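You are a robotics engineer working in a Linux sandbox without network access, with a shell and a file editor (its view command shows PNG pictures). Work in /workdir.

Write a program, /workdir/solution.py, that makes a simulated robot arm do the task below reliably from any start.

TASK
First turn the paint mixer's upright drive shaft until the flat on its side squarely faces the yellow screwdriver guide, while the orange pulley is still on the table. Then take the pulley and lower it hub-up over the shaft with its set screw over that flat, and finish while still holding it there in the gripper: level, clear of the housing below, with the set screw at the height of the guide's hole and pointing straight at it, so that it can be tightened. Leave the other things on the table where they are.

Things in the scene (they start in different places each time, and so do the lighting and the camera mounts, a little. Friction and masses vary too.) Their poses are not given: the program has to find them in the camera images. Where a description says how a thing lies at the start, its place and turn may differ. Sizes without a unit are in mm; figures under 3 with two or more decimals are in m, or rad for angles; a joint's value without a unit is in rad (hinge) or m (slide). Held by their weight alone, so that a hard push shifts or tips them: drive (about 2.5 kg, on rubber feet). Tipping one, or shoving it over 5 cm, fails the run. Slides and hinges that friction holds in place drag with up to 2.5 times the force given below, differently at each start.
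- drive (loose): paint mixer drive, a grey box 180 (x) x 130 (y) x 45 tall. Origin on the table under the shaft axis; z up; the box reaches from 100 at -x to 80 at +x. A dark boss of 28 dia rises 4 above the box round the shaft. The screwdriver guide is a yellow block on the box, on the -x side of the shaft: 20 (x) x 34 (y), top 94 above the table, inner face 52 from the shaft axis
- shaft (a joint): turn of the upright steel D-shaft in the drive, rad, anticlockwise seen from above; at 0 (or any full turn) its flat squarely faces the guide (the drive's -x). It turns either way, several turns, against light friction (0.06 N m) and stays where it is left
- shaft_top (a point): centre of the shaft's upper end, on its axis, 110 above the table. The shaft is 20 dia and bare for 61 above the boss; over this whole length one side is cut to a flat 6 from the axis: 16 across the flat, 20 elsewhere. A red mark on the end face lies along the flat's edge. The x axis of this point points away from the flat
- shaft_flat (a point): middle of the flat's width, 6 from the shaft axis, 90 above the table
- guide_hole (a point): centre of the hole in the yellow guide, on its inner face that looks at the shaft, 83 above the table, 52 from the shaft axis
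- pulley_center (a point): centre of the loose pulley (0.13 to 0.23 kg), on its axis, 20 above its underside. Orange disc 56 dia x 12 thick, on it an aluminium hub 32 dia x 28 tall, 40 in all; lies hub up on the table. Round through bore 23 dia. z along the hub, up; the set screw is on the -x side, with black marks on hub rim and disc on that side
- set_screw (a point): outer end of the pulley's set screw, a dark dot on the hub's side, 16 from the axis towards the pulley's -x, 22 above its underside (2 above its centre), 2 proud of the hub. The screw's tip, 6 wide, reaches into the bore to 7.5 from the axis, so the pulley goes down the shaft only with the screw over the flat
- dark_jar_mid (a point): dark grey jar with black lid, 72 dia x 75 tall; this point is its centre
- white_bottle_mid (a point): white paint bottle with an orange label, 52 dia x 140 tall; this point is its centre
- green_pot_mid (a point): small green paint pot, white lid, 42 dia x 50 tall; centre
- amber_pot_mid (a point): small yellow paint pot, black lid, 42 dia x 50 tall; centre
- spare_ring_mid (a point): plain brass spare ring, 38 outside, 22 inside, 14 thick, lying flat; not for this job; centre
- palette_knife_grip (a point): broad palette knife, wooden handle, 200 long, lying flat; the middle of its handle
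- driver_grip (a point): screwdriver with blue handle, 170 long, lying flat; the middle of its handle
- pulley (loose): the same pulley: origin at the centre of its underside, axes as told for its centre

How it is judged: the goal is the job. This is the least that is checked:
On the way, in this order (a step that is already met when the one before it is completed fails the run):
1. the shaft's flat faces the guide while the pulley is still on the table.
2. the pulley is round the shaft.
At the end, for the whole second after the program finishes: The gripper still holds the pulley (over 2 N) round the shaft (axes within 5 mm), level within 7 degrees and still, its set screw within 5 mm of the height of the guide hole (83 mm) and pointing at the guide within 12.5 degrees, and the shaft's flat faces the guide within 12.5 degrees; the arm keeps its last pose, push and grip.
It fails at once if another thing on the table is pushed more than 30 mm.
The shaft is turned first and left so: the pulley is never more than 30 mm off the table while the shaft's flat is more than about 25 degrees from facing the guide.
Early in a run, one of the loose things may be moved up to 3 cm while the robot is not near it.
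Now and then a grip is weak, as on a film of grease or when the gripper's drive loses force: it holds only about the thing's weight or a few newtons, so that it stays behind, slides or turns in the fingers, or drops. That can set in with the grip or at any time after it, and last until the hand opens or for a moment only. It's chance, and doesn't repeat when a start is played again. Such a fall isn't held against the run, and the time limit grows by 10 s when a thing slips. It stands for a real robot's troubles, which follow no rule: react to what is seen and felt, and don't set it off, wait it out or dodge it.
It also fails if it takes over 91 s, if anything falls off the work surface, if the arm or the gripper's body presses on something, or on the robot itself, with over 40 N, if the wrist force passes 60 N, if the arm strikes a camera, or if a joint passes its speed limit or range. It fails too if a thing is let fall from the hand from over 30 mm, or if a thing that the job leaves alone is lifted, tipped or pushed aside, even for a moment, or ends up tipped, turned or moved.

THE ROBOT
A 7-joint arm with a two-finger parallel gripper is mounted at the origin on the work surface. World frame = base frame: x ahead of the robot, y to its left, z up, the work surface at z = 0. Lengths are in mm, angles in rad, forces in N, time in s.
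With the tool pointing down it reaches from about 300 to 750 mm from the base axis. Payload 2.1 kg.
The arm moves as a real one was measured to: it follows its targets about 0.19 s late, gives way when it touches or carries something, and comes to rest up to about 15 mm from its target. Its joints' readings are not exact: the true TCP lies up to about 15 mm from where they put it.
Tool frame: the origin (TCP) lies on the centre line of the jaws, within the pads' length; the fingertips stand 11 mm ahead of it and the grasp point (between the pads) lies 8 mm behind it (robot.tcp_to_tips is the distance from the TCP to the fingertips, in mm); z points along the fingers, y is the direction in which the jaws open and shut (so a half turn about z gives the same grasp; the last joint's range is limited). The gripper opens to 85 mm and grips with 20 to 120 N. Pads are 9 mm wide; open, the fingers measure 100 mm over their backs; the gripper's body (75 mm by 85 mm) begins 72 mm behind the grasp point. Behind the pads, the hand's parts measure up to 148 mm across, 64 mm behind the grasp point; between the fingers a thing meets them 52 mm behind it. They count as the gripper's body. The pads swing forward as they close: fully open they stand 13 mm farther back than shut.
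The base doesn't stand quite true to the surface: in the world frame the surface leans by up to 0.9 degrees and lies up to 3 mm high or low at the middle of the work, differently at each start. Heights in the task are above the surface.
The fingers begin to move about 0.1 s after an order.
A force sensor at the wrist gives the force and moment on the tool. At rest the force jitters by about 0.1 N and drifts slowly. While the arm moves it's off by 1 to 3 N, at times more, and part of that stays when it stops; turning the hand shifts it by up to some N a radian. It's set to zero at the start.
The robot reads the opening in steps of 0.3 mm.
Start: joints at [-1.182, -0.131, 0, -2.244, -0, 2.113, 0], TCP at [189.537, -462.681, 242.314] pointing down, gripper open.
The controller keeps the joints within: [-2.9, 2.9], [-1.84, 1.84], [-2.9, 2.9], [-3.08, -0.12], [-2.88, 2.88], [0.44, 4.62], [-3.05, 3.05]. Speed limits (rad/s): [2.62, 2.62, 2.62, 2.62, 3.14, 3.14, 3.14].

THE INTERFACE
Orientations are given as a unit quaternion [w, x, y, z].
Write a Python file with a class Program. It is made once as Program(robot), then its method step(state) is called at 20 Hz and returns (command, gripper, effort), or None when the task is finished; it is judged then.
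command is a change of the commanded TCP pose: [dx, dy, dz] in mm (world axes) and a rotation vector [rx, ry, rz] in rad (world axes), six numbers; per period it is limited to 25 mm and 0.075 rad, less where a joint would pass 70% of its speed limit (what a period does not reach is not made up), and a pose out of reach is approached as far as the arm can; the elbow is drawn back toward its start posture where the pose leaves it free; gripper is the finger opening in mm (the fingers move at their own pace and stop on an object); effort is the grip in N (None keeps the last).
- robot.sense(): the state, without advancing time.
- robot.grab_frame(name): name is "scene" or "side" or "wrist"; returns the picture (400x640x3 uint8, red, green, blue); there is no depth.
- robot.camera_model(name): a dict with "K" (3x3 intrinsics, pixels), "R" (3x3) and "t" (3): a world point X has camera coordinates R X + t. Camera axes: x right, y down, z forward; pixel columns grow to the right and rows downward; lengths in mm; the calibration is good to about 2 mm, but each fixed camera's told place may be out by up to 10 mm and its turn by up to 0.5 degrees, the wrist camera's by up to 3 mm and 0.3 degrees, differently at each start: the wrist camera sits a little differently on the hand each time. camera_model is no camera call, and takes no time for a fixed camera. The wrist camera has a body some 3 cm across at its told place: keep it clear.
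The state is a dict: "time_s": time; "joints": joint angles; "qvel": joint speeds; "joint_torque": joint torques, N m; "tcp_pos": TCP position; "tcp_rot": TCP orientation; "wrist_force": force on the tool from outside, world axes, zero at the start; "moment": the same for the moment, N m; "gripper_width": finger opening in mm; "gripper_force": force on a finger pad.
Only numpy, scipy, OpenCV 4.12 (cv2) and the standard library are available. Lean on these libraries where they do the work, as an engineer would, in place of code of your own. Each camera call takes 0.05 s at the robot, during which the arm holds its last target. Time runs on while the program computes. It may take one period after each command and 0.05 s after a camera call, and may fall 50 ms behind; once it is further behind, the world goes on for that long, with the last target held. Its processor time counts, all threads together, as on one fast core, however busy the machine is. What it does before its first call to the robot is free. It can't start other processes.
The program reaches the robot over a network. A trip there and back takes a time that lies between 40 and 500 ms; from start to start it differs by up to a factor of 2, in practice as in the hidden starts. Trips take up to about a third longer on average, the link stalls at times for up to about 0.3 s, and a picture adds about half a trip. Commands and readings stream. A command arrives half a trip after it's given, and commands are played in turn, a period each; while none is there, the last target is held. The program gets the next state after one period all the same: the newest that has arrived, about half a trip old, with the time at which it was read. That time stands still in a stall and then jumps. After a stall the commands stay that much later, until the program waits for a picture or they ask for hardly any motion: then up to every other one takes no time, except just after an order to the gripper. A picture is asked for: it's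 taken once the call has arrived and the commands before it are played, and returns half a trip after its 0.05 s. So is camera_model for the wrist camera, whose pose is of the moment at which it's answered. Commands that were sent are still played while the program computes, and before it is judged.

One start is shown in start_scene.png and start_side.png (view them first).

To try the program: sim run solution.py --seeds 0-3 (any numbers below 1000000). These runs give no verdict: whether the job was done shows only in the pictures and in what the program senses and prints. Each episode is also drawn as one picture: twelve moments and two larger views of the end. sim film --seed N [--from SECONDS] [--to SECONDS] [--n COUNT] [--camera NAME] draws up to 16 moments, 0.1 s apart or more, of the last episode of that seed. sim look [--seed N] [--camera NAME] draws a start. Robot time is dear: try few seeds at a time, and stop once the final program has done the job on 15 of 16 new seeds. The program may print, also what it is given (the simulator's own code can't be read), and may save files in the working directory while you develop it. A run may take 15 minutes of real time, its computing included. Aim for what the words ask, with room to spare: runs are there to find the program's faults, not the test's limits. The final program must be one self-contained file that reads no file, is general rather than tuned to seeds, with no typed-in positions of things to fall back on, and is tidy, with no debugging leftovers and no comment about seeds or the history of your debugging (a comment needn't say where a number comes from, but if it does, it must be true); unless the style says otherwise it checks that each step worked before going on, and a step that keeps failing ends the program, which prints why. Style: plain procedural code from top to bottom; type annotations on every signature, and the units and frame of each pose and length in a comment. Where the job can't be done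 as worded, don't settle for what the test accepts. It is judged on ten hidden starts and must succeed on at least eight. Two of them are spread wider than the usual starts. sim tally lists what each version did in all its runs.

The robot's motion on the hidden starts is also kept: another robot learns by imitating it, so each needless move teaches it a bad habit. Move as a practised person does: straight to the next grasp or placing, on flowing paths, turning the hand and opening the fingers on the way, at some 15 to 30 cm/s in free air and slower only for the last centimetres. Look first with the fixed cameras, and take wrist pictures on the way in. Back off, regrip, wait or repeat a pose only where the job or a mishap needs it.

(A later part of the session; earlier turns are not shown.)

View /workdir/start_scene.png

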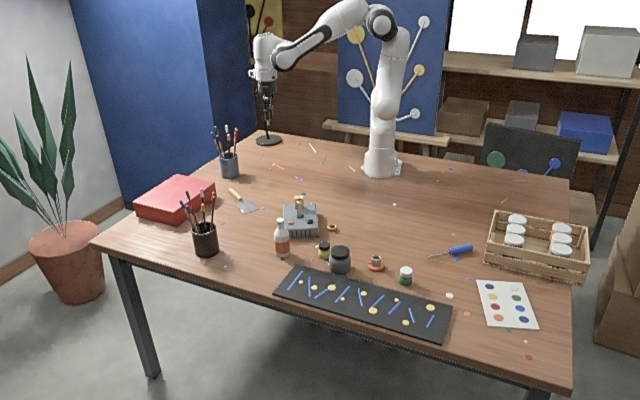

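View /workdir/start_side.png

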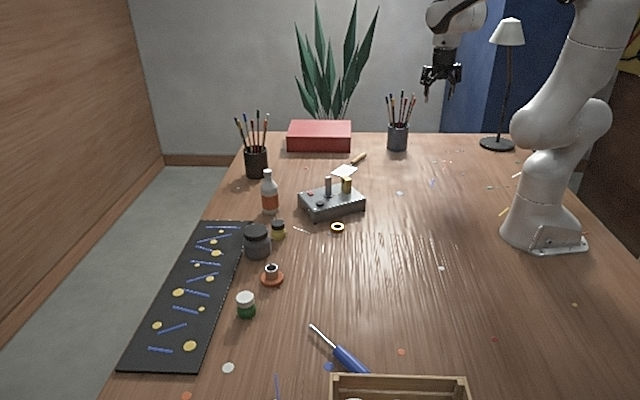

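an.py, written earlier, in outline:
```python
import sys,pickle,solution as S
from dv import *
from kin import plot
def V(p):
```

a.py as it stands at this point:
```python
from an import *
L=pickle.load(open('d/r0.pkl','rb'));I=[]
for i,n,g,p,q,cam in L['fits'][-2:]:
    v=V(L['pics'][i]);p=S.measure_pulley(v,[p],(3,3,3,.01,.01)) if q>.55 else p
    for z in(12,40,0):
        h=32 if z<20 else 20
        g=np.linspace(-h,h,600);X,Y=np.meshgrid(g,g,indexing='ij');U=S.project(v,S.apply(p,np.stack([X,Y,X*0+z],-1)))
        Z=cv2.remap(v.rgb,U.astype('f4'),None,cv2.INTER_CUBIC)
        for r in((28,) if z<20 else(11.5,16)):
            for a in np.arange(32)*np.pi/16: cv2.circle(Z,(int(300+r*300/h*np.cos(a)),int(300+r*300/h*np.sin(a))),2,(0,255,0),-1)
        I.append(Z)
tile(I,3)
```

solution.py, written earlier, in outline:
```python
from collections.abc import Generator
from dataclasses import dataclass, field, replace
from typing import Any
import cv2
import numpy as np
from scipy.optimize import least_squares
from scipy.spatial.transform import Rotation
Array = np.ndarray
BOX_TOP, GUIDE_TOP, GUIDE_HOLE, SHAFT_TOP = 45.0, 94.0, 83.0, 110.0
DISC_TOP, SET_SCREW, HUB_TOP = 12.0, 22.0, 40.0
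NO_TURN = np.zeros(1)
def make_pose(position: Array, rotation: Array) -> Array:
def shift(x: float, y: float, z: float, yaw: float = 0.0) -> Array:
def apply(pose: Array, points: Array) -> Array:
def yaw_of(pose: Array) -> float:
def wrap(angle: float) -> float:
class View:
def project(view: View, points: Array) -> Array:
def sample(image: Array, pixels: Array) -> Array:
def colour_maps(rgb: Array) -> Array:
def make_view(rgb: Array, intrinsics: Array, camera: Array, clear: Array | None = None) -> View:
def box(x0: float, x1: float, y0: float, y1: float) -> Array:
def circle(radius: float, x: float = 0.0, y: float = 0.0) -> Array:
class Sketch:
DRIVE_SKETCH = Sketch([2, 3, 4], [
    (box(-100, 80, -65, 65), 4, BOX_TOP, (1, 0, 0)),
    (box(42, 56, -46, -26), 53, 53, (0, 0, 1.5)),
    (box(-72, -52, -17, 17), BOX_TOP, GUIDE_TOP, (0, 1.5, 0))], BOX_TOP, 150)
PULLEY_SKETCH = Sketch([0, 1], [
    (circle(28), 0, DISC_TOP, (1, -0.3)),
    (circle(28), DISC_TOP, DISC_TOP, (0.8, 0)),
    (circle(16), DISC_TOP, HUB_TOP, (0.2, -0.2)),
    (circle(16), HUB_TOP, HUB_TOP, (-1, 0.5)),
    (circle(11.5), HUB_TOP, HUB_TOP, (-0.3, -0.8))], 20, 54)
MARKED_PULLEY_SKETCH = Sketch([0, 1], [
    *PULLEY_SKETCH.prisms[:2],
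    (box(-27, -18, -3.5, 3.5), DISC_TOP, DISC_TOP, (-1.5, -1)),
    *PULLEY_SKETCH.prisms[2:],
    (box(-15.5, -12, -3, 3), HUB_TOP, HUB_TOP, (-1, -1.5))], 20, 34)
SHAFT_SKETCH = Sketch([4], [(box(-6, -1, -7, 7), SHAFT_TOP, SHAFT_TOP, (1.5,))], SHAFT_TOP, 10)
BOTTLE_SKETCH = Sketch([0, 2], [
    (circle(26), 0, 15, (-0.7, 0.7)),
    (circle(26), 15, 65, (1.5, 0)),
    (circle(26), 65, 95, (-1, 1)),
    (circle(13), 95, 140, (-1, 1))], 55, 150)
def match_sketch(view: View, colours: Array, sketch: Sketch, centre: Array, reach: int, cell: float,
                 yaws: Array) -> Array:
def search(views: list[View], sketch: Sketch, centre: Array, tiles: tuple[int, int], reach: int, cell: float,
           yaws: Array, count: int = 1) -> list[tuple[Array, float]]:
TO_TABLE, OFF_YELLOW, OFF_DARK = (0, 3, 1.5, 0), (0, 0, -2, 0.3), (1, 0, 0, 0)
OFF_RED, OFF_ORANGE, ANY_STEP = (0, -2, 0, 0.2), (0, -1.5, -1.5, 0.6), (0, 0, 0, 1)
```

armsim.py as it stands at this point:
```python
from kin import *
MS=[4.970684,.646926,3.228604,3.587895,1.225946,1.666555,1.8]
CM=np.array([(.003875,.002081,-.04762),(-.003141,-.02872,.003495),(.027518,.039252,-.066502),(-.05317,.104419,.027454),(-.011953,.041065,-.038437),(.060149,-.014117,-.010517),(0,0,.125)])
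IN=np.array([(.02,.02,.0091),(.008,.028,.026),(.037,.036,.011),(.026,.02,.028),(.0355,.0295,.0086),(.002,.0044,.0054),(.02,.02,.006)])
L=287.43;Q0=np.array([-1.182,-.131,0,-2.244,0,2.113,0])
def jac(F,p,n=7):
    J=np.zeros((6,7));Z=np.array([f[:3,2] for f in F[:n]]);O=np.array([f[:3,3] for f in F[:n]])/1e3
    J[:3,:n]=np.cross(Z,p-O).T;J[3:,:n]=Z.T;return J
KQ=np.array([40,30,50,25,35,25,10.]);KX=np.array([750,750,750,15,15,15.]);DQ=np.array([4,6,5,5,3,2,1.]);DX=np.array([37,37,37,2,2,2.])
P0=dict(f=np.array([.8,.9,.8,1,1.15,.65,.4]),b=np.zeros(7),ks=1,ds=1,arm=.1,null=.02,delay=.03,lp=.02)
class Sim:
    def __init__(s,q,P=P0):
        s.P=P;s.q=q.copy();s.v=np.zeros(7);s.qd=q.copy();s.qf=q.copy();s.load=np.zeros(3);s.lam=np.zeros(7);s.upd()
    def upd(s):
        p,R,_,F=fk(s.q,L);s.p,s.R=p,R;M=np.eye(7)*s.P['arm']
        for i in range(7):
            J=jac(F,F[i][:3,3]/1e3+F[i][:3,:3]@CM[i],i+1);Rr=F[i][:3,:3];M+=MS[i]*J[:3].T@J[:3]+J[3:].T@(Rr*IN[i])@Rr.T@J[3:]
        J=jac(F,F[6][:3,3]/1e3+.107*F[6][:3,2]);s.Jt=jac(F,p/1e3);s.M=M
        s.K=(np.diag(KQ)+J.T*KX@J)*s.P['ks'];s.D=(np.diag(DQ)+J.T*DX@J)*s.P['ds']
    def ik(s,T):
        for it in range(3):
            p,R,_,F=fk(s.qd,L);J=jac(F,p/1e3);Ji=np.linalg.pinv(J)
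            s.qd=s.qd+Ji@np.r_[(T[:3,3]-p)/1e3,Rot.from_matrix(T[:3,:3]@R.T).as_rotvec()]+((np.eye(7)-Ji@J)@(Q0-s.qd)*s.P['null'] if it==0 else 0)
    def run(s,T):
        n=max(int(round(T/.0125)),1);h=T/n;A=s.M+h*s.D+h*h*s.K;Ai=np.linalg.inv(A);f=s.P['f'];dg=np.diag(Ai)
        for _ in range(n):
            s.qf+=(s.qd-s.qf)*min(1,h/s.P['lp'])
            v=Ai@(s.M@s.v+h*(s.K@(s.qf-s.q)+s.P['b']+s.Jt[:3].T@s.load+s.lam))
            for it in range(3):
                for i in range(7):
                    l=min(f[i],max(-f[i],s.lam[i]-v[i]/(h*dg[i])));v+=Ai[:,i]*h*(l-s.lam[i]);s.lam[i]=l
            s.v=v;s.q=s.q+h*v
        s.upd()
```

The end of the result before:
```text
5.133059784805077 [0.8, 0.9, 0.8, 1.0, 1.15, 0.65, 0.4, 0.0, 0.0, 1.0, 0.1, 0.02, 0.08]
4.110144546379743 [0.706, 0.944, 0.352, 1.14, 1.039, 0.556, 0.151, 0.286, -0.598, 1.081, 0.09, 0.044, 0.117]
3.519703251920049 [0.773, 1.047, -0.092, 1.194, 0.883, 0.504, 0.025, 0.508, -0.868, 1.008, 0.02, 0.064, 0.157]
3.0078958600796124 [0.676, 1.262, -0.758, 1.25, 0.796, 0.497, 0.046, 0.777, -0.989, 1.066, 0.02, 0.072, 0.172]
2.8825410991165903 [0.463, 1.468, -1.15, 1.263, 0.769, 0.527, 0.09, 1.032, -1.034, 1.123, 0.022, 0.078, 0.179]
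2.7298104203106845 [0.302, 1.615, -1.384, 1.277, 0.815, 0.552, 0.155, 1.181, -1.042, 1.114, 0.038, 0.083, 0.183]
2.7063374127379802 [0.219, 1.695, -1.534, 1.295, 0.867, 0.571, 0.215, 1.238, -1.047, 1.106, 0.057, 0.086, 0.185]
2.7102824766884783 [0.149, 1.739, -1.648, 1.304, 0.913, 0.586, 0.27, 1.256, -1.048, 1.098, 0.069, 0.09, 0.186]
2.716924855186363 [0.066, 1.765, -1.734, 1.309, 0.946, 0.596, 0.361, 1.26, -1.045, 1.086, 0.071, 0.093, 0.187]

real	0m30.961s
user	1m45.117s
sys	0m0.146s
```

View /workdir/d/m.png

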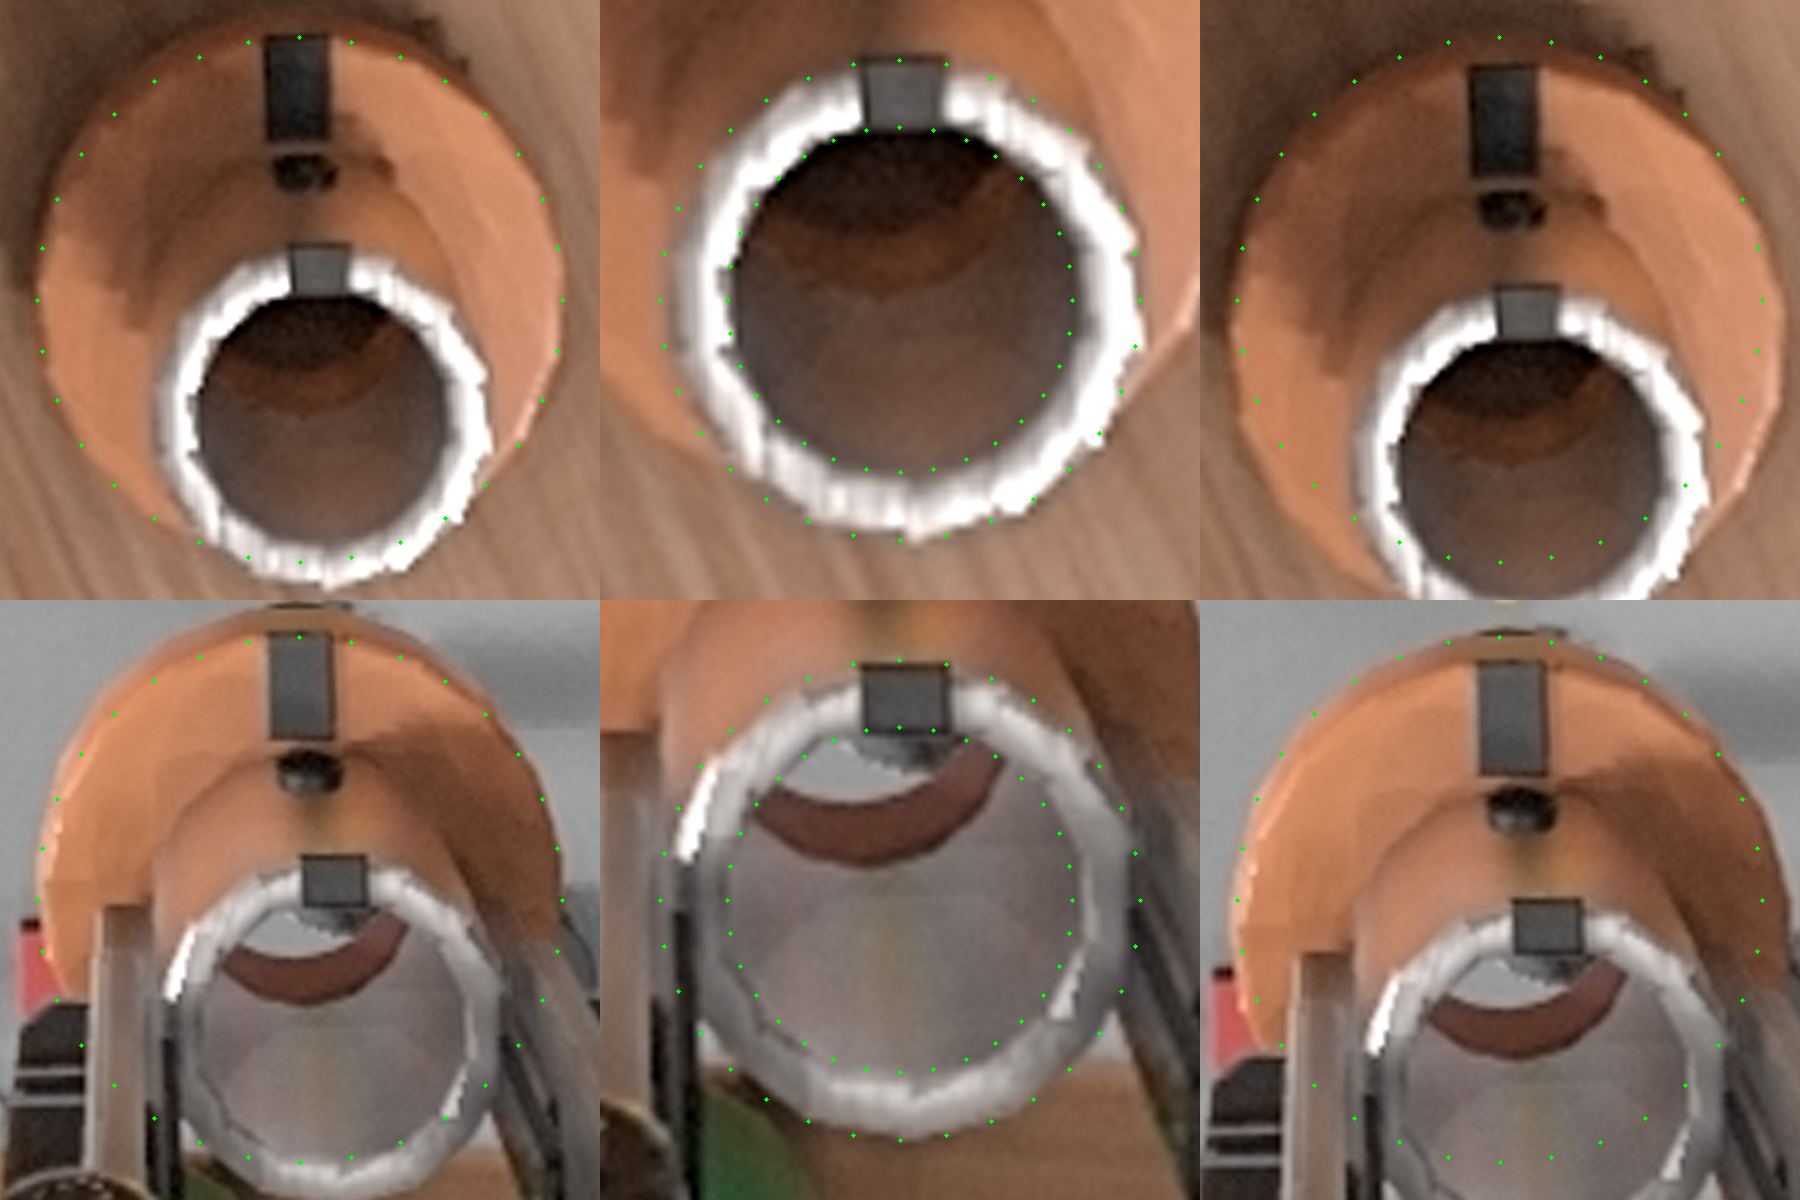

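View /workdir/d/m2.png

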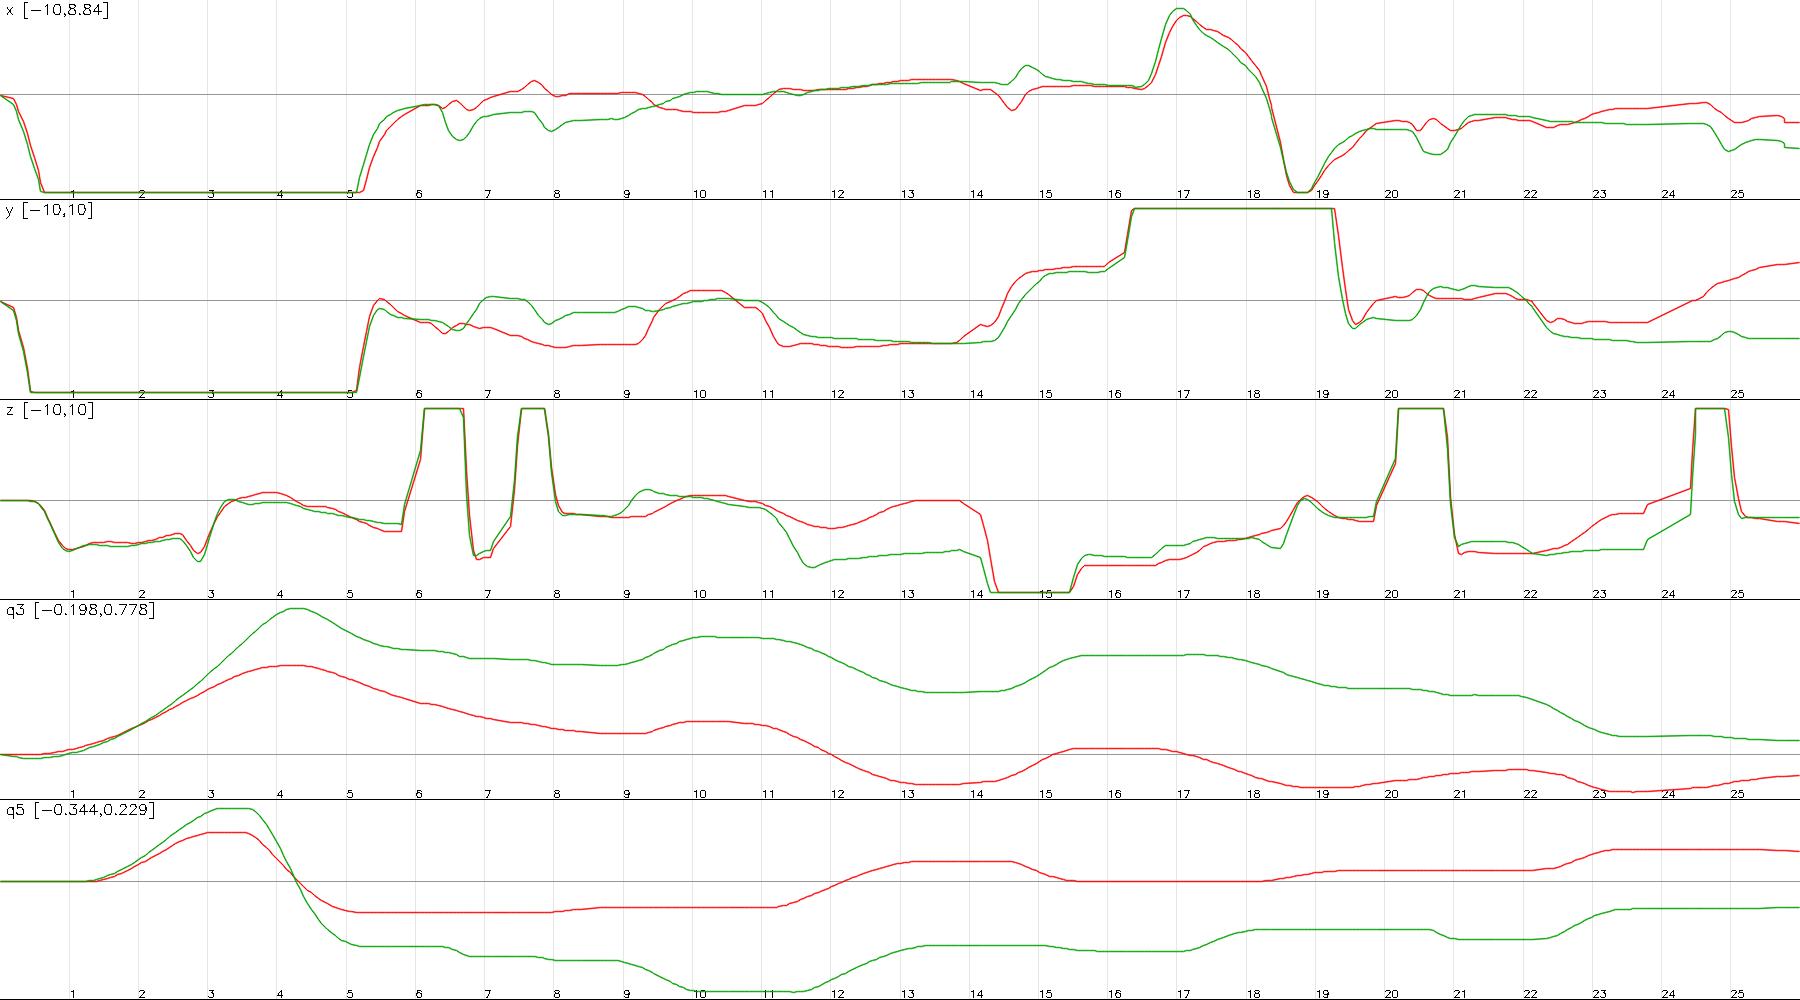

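```bash
cd /workdir; sed -i 's/@(Q0-s.qd)\*s.P/@((Q0-s.qd)*[0,0,1,0,0,0,0])*s.P/' armsim.py; sed -i 's/x=np.r_\[P0\[.f.\],0,0,1,.1,.02,.08\]/x=np.r_[P0["f"],0,0,1,.1,.05,.15]/; s/range(9)/range(12)/' fit.py; OMP_NUM_THREADS=1 OPENBLAS_NUM_THREADS=1 python3 fit.py
```

View /workdir/d/m2.png

```text
0.7054775061578589 [0.8, 0.9, 0.8, 1.0, 1.15, 0.65, 0.4, 0.0, 0.0, 1.0, 0.1, 0.05, 0.15]
0.43713165025787704 [0.856, 1.341, 0.521, 1.105, 1.203, 0.635, 0.353, 0.532, -0.37, 0.956, 0.04, 0.043, 0.17]
0.4211059219415372 [0.874, 1.637, 0.365, 1.168, 1.205, 0.616, 0.313, 1.013, -0.598, 1.069, 0.02, 0.043, 0.173]
0.3738757917068322 [0.908, 1.782, 0.284, 1.213, 1.207, 0.622, 0.318, 1.382, -0.779, 1.106, 0.023, 0.043, 0.179]
0.3810434473129565 [0.898, 1.821, 0.227, 1.218, 1.21, 0.633, 0.331, 1.478, -0.84, 1.092, 0.02, 0.043, 0.183]
0.38700287440351533 [0.872, 1.853, 0.195, 1.227, 1.208, 0.639, 0.337, 1.512, -0.861, 1.072, 0.02, 0.043, 0.185]
0.38299796784497253 [0.85, 1.876, 0.179, 1.235, 1.204, 0.643, 0.34, 1.525, -0.867, 1.058, 0.02, 0.043, 0.186]
0.38251093700316335 [0.837, 1.888, 0.17, 1.24, 1.199, 0.645, 0.34, 1.532, -0.87, 1.052, 0.02, 0.043, 0.187]
0.38190617231312485 [0.829, 1.894, 0.164, 1.243, 1.192, 0.646, 0.34, 1.536, -0.873, 1.049, 0.02, 0.043, 0.187]
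0.3823429186381899 [0.825, 1.897, 0.164, 1.244, 1.185, 0.646, 0.34, 1.539, -0.874, 1.046, 0.02, 0.043, 0.188]
0.38365435848705864 [0.824, 1.898, 0.167, 1.245, 1.177, 0.646, 0.34, 1.541, -0.875, 1.046, 0.02, 0.043, 0.188]
0.38497222244776746 [0.824, 1.898, 0.172, 1.245, 1.168, 0.646, 0.341, 1.542, -0.875, 1.046, 0.02, 0.043, 0.188]
```

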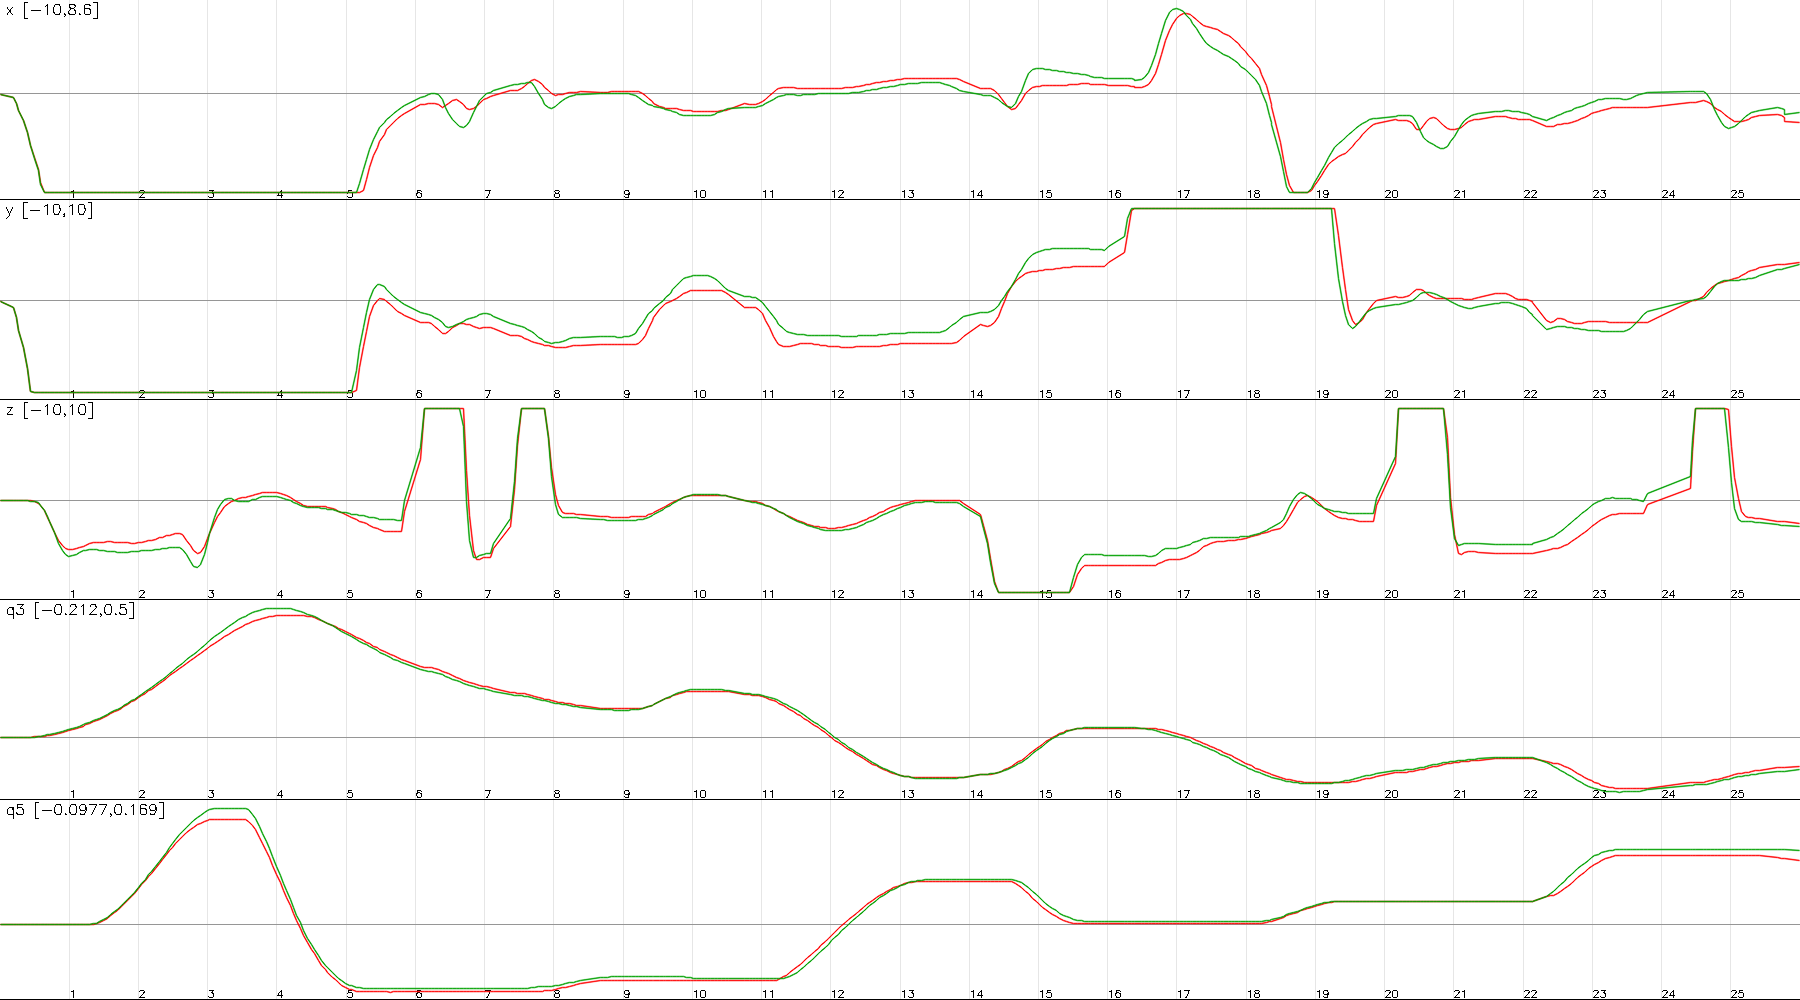

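```bash
cd /workdir; cat > tune.py <<'E'
import solution as S,pickle,sys,copy
from armsim import *
from multiprocessing import Pool
Pf=pickle.load(open('d/P.pkl','rb'))
def pose(s): return S.make_pose(s.p,s.R)
def prep(seed,brake=.6):
    r=np.random.default_rng(seed);P=dict(Pf);P['f']=np.maximum(Pf['f'],[0,0,.5,0,0,0,0])*r.uniform(.8,1.25,7);P['arm']=.06
    sg=r.choice([-1,1]);a=S.hand_at(S.shift(r.uniform(520,690),-sg*r.uniform(110,270),27),0,0,0,r.uniform(-3,3));g=S.hand_at(S.shift(r.uniform(400,620),sg*r.uniform(150,330),0),0,0,0,r.uniform(-.5,.5))
    s=Sim(Q0,P);T0=pose(s)
    for T in S.plan(T0,a,400,[],.2)+[a]*60:s.ik(T)
    s.q=s.qd.copy();s.qf=s.qd.copy();s.upd();s.load=np.array([0,0,-1.8])
    return s,a,g,r.integers(3,6),r.normal(0,1.5,3)
def trial(seed,c):
    s,a,g,nd,err=copy.deepcopy(PRE[seed]);H=c['H'];rim=137
    g=g.copy();g[2,3]=rim+H;Q=[a]*nd
    def step(T):Q.append(T);s.ik(Q.pop(0));s.run(.05)
    top=rim+H+c['arc']
    for T in S.plan(a,g,290,[np.r_[a[:2,3],top]]*2+[np.r_[g[:2,3],top]]*c['nv'],c['brake']):step(T)
    n=0;last=s.p+9
    while np.linalg.norm(s.p-last)>14*.05:last=s.p;step(g);n+=1
    p0=s.p.copy()
    for i in range(4):step(g)
    goal=g[:3,3]+err;goal[2]=rim-15
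    off=(g[:3,3]-s.p)*[c['rb'],c['rb'],1];start=g[:3,3]-off;trail=[s.p.copy()]*20;z=start[2];k=0;lat=[]
    while s.p[2]>rim and k<100:
        k+=1;u=min(1,k/c['nl']);u=u*u*(3-2*u);aim=start+(goal-start)*u
        z-=.05*min(k/3,1)*max(c['v1'],min(c['v0'],(z-rim)*c['kz']));aim[2]=z
        trail.append(aim);e=np.mean(trail[-c['lag']-3:-c['lag']+2],0)-s.p;e[2]=0;e=e.clip(-4,4)
        off=off+c['ki']*.05*e;T=g.copy();T[:3,3]=aim+off+c['kp']*e;step(T);lat.append((s.p-goal)[:2])
    return np.linalg.norm(lat[-1]),(n+k)*.05,lat
N=32;PRE=[prep(i) for i in range(N)]
base=dict(H=30,arc=50,nv=1,brake=.6,rb=1,nl=5,v0=40,v1=20,kz=2,lag=7,ki=1.5,kp=0)
def ev(c):
    R=np.array([trial(i,c)[:2] for i in range(N)]);return np.r_[np.mean(R[:,0]),np.percentile(R[:,0],90),R[:,1].mean()]
if __name__=='__main__':
    base.update(eval(sys.argv[1]));V=[{}]+eval(sys.argv[2])
    with Pool(4) as p:
        for v,r in zip(V,p.map(ev,[{**base,**v} for v in V])):print(v,r)
E
export OMP_NUM_THREADS=1 OPENBLAS_NUM_THREADS=1; time python3 tune.py '{}' '[dict(rb=0),dict(rb=.5),dict(ki=0),dict(ki=2.5),dict(kp=.5),dict(kp=.5,ki=2.5),dict(kp=.9,ki=2.5),dict(lag=10),dict(lag=5),dict(H=45),dict(brake=.9),dict(nv=2),dict(nv=2,brake=.9,arc=70),dict(v0=25,v1=15),dict(nl=2)]'
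```

```text
{} [0.91 1.79 1.83]
{'rb': 0} [1.46 3.19 1.84]
{'rb': 0.5} [0.96 1.93 1.83]
{'ki': 0} [2.61 5.19 1.85]
{'ki': 2.5} [0.92 1.48 1.83]
{'kp': 0.5} [0.92 1.49 1.85]
{'kp': 0.5, 'ki': 2.5} [0.95 1.63 1.85]
{'kp': 0.9, 'ki': 2.5} [1.39 2.3  1.86]
{'lag': 10} [0.86 1.76 1.84]
{'lag': 5} [1.1  1.91 1.83]
{'H': 45} [1.21 2.47 2.24]
{'brake': 0.9} [1.01 1.88 1.66]
{'nv': 2} [0.8  1.43 1.83]
{'nv': 2, 'brake': 0.9, 'arc': 70} [0.85 1.87 1.62]
{'v0': 25, 'v1': 15} [0.9  1.55 2.19]
{'nl': 2} [1.06 1.97 1.84]

real	0m25.957s
user	1m31.643s
sys	0m0.098s
```

```bash
cd /workdir; export OMP_NUM_THREADS=1 OPENBLAS_NUM_THREADS=1; python3 tune.py 'dict(nv=2,kp=.3,ki=2.2,lag=8,rb=.8,brake=.8)' '[dict(rb=.6),dict(rb=1),dict(ki=3),dict(ki=1.6),dict(kp=0),dict(kp=.5),dict(lag=10),dict(lag=6),dict(H=22),dict(H=22,v0=25,v1=15),dict(H=38),dict(brake=.6),dict(brake=1),dict(arc=30),dict(arc=70),dict(v0=25,v1=15),dict(v1=12),dict(v0=28,v1=28),dict(nl=8)]'
```

```text
{} [0.58 1.13 1.7 ]
{'rb': 0.6} [0.55 1.06 1.7 ]
{'rb': 1} [0.62 1.16 1.7 ]
{'ki': 3} [0.75 1.68 1.69]
{'ki': 1.6} [0.65 1.15 1.7 ]
{'kp': 0} [0.64 1.16 1.69]
{'kp': 0.5} [0.68 1.26 1.7 ]
{'lag': 10} [0.55 1.06 1.7 ]
{'lag': 6} [0.75 1.58 1.7 ]
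{'H': 22} [0.68 1.4  1.49]
{'H': 22, 'v0': 25, 'v1': 15} [0.57 1.06 1.73]
{'H': 38} [0.71 1.48 1.9 ]
{'brake': 0.6} [0.56 1.11 1.83]
{'brake': 1} [0.61 1.18 1.59]
{'arc': 30} [0.62 1.2  1.71]
{'arc': 70} [0.62 1.12 1.65]
{'v0': 25, 'v1': 15} [0.65 1.28 2.05]
{'v1': 12} [0.56 1.13 2.02]
{'v0': 28, 'v1': 28} [0.62 1.13 1.62]
{'nl': 8} [0.54 1.07 1.7 ]
```

```bash
cd /workdir; cat > a.py <<'E'
from an import *
L=pickle.load(open('d/r0.pkl','rb'));ser=[]
for i,n,g,p,q,cam in L['fits'][-2:]:
    v=V(L['pics'][i]);p=S.measure_pulley(v,[p],(3,3,3,.01,.01)) if q>.55 else p
    I=[]
    for z,r0,r1 in((12,25,31),(40,9,19)):
        a,r=np.meshgrid(np.radians(np.linspace(0,360,1800)),np.linspace(r1,r0,200));U=S.project(v,S.apply(p,np.stack([r*np.cos(a),r*np.sin(a),a*0+z],-1)))
        Z=cv2.remap(v.rgb,U.astype('f4'),None,cv2.INTER_CUBIC)
        for k in range(16):cv2.line(Z,(int(k*112.5),0),(int(k*112.5),20),(0,255,0))
        for rr in(28,16,11.5):Z[int(np.clip((r1-rr)/(r1-r0)*199,0,199)),::6]=(0,255,0)
        ser.append(Z)
tile(ser,1)
# drive features: per-group offsets
from scipy.optimize import least_squares
F=[(V(L['pics'][i]),p) for i,n,g,p,q,c in L['fits'] if n[0]=='D']
l,P=pickle.load(open('d/p1.pkl','rb'));M=L['pics'][4]['mount']
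for im,m,s in P[1:7]:
    v=S.make_view(im,m['K'],S.tcp_pose(s)@M,S.hand_mask(m['K'],M,s['gripper_width']));F.append((v,S.measure_drive(v,F[1][1],False)))
def grp(x):
    return np.vstack([S.edges(S.circle(x[2],x[0],x[1]),45,S.OFF_DARK,1),S.edges(S.circle(x[2],x[0],x[1]),x[3],S.OFF_DARK,-1)])
def btn(x): return S.edges(S.box(*x[:4]),x[4],S.OFF_RED,spacing=3.1)
def line(x): return S.edges(S.box(-36,x[0],-x[1],x[1]),45,S.OFF_YELLOW,spacing=3.3)
def bx(x): return S.edges(S.box(-96,76,-61,61),x[0],S.TO_TABLE,1,4,12)
for f,x in((grp,[47,36,12.5,55]),(btn,[42,55,-47,-26,52]),(line,[-17.5,1.7]),(bx,[8.])):
    x=np.array(x,float)
    for span in(5,3,2):
        A=[];b=[]
        for v,p in F:
            m=f(x);Pt,U,N,_=S.find_edges(v,m,p,span)
            if len(Pt)<2:continue
            idx=[np.argmin(np.linalg.norm(m[:,:3]-q,axis=1)) for q in Pt];u0=S.project(v,S.apply(p,Pt));b.append(((U-u0)*N).sum(1))
            A.append(np.array([((S.project(v,S.apply(p,Pt+(f(x+e*1e-3)-m)[idx,:3]))-u0)*N).sum(1)/1e-3 for e in np.eye(len(x))]).T)
        A=np.vstack(A);b=np.concatenate(b);x=x+least_squares(lambda d:A@d-b,x*0,loss='cauchy',f_scale=.5).x
    print(f.__name__,x,len(b))
E
python3 a.py
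```

View /workdir/d/m.png

```text
grp [45.97 35.48 11.97 53.18] 253
btn [ 37.17  52.94 -45.29 -25.08  49.07] 135
line [-17.51   1.94] 98
bx [6.63] 56
```

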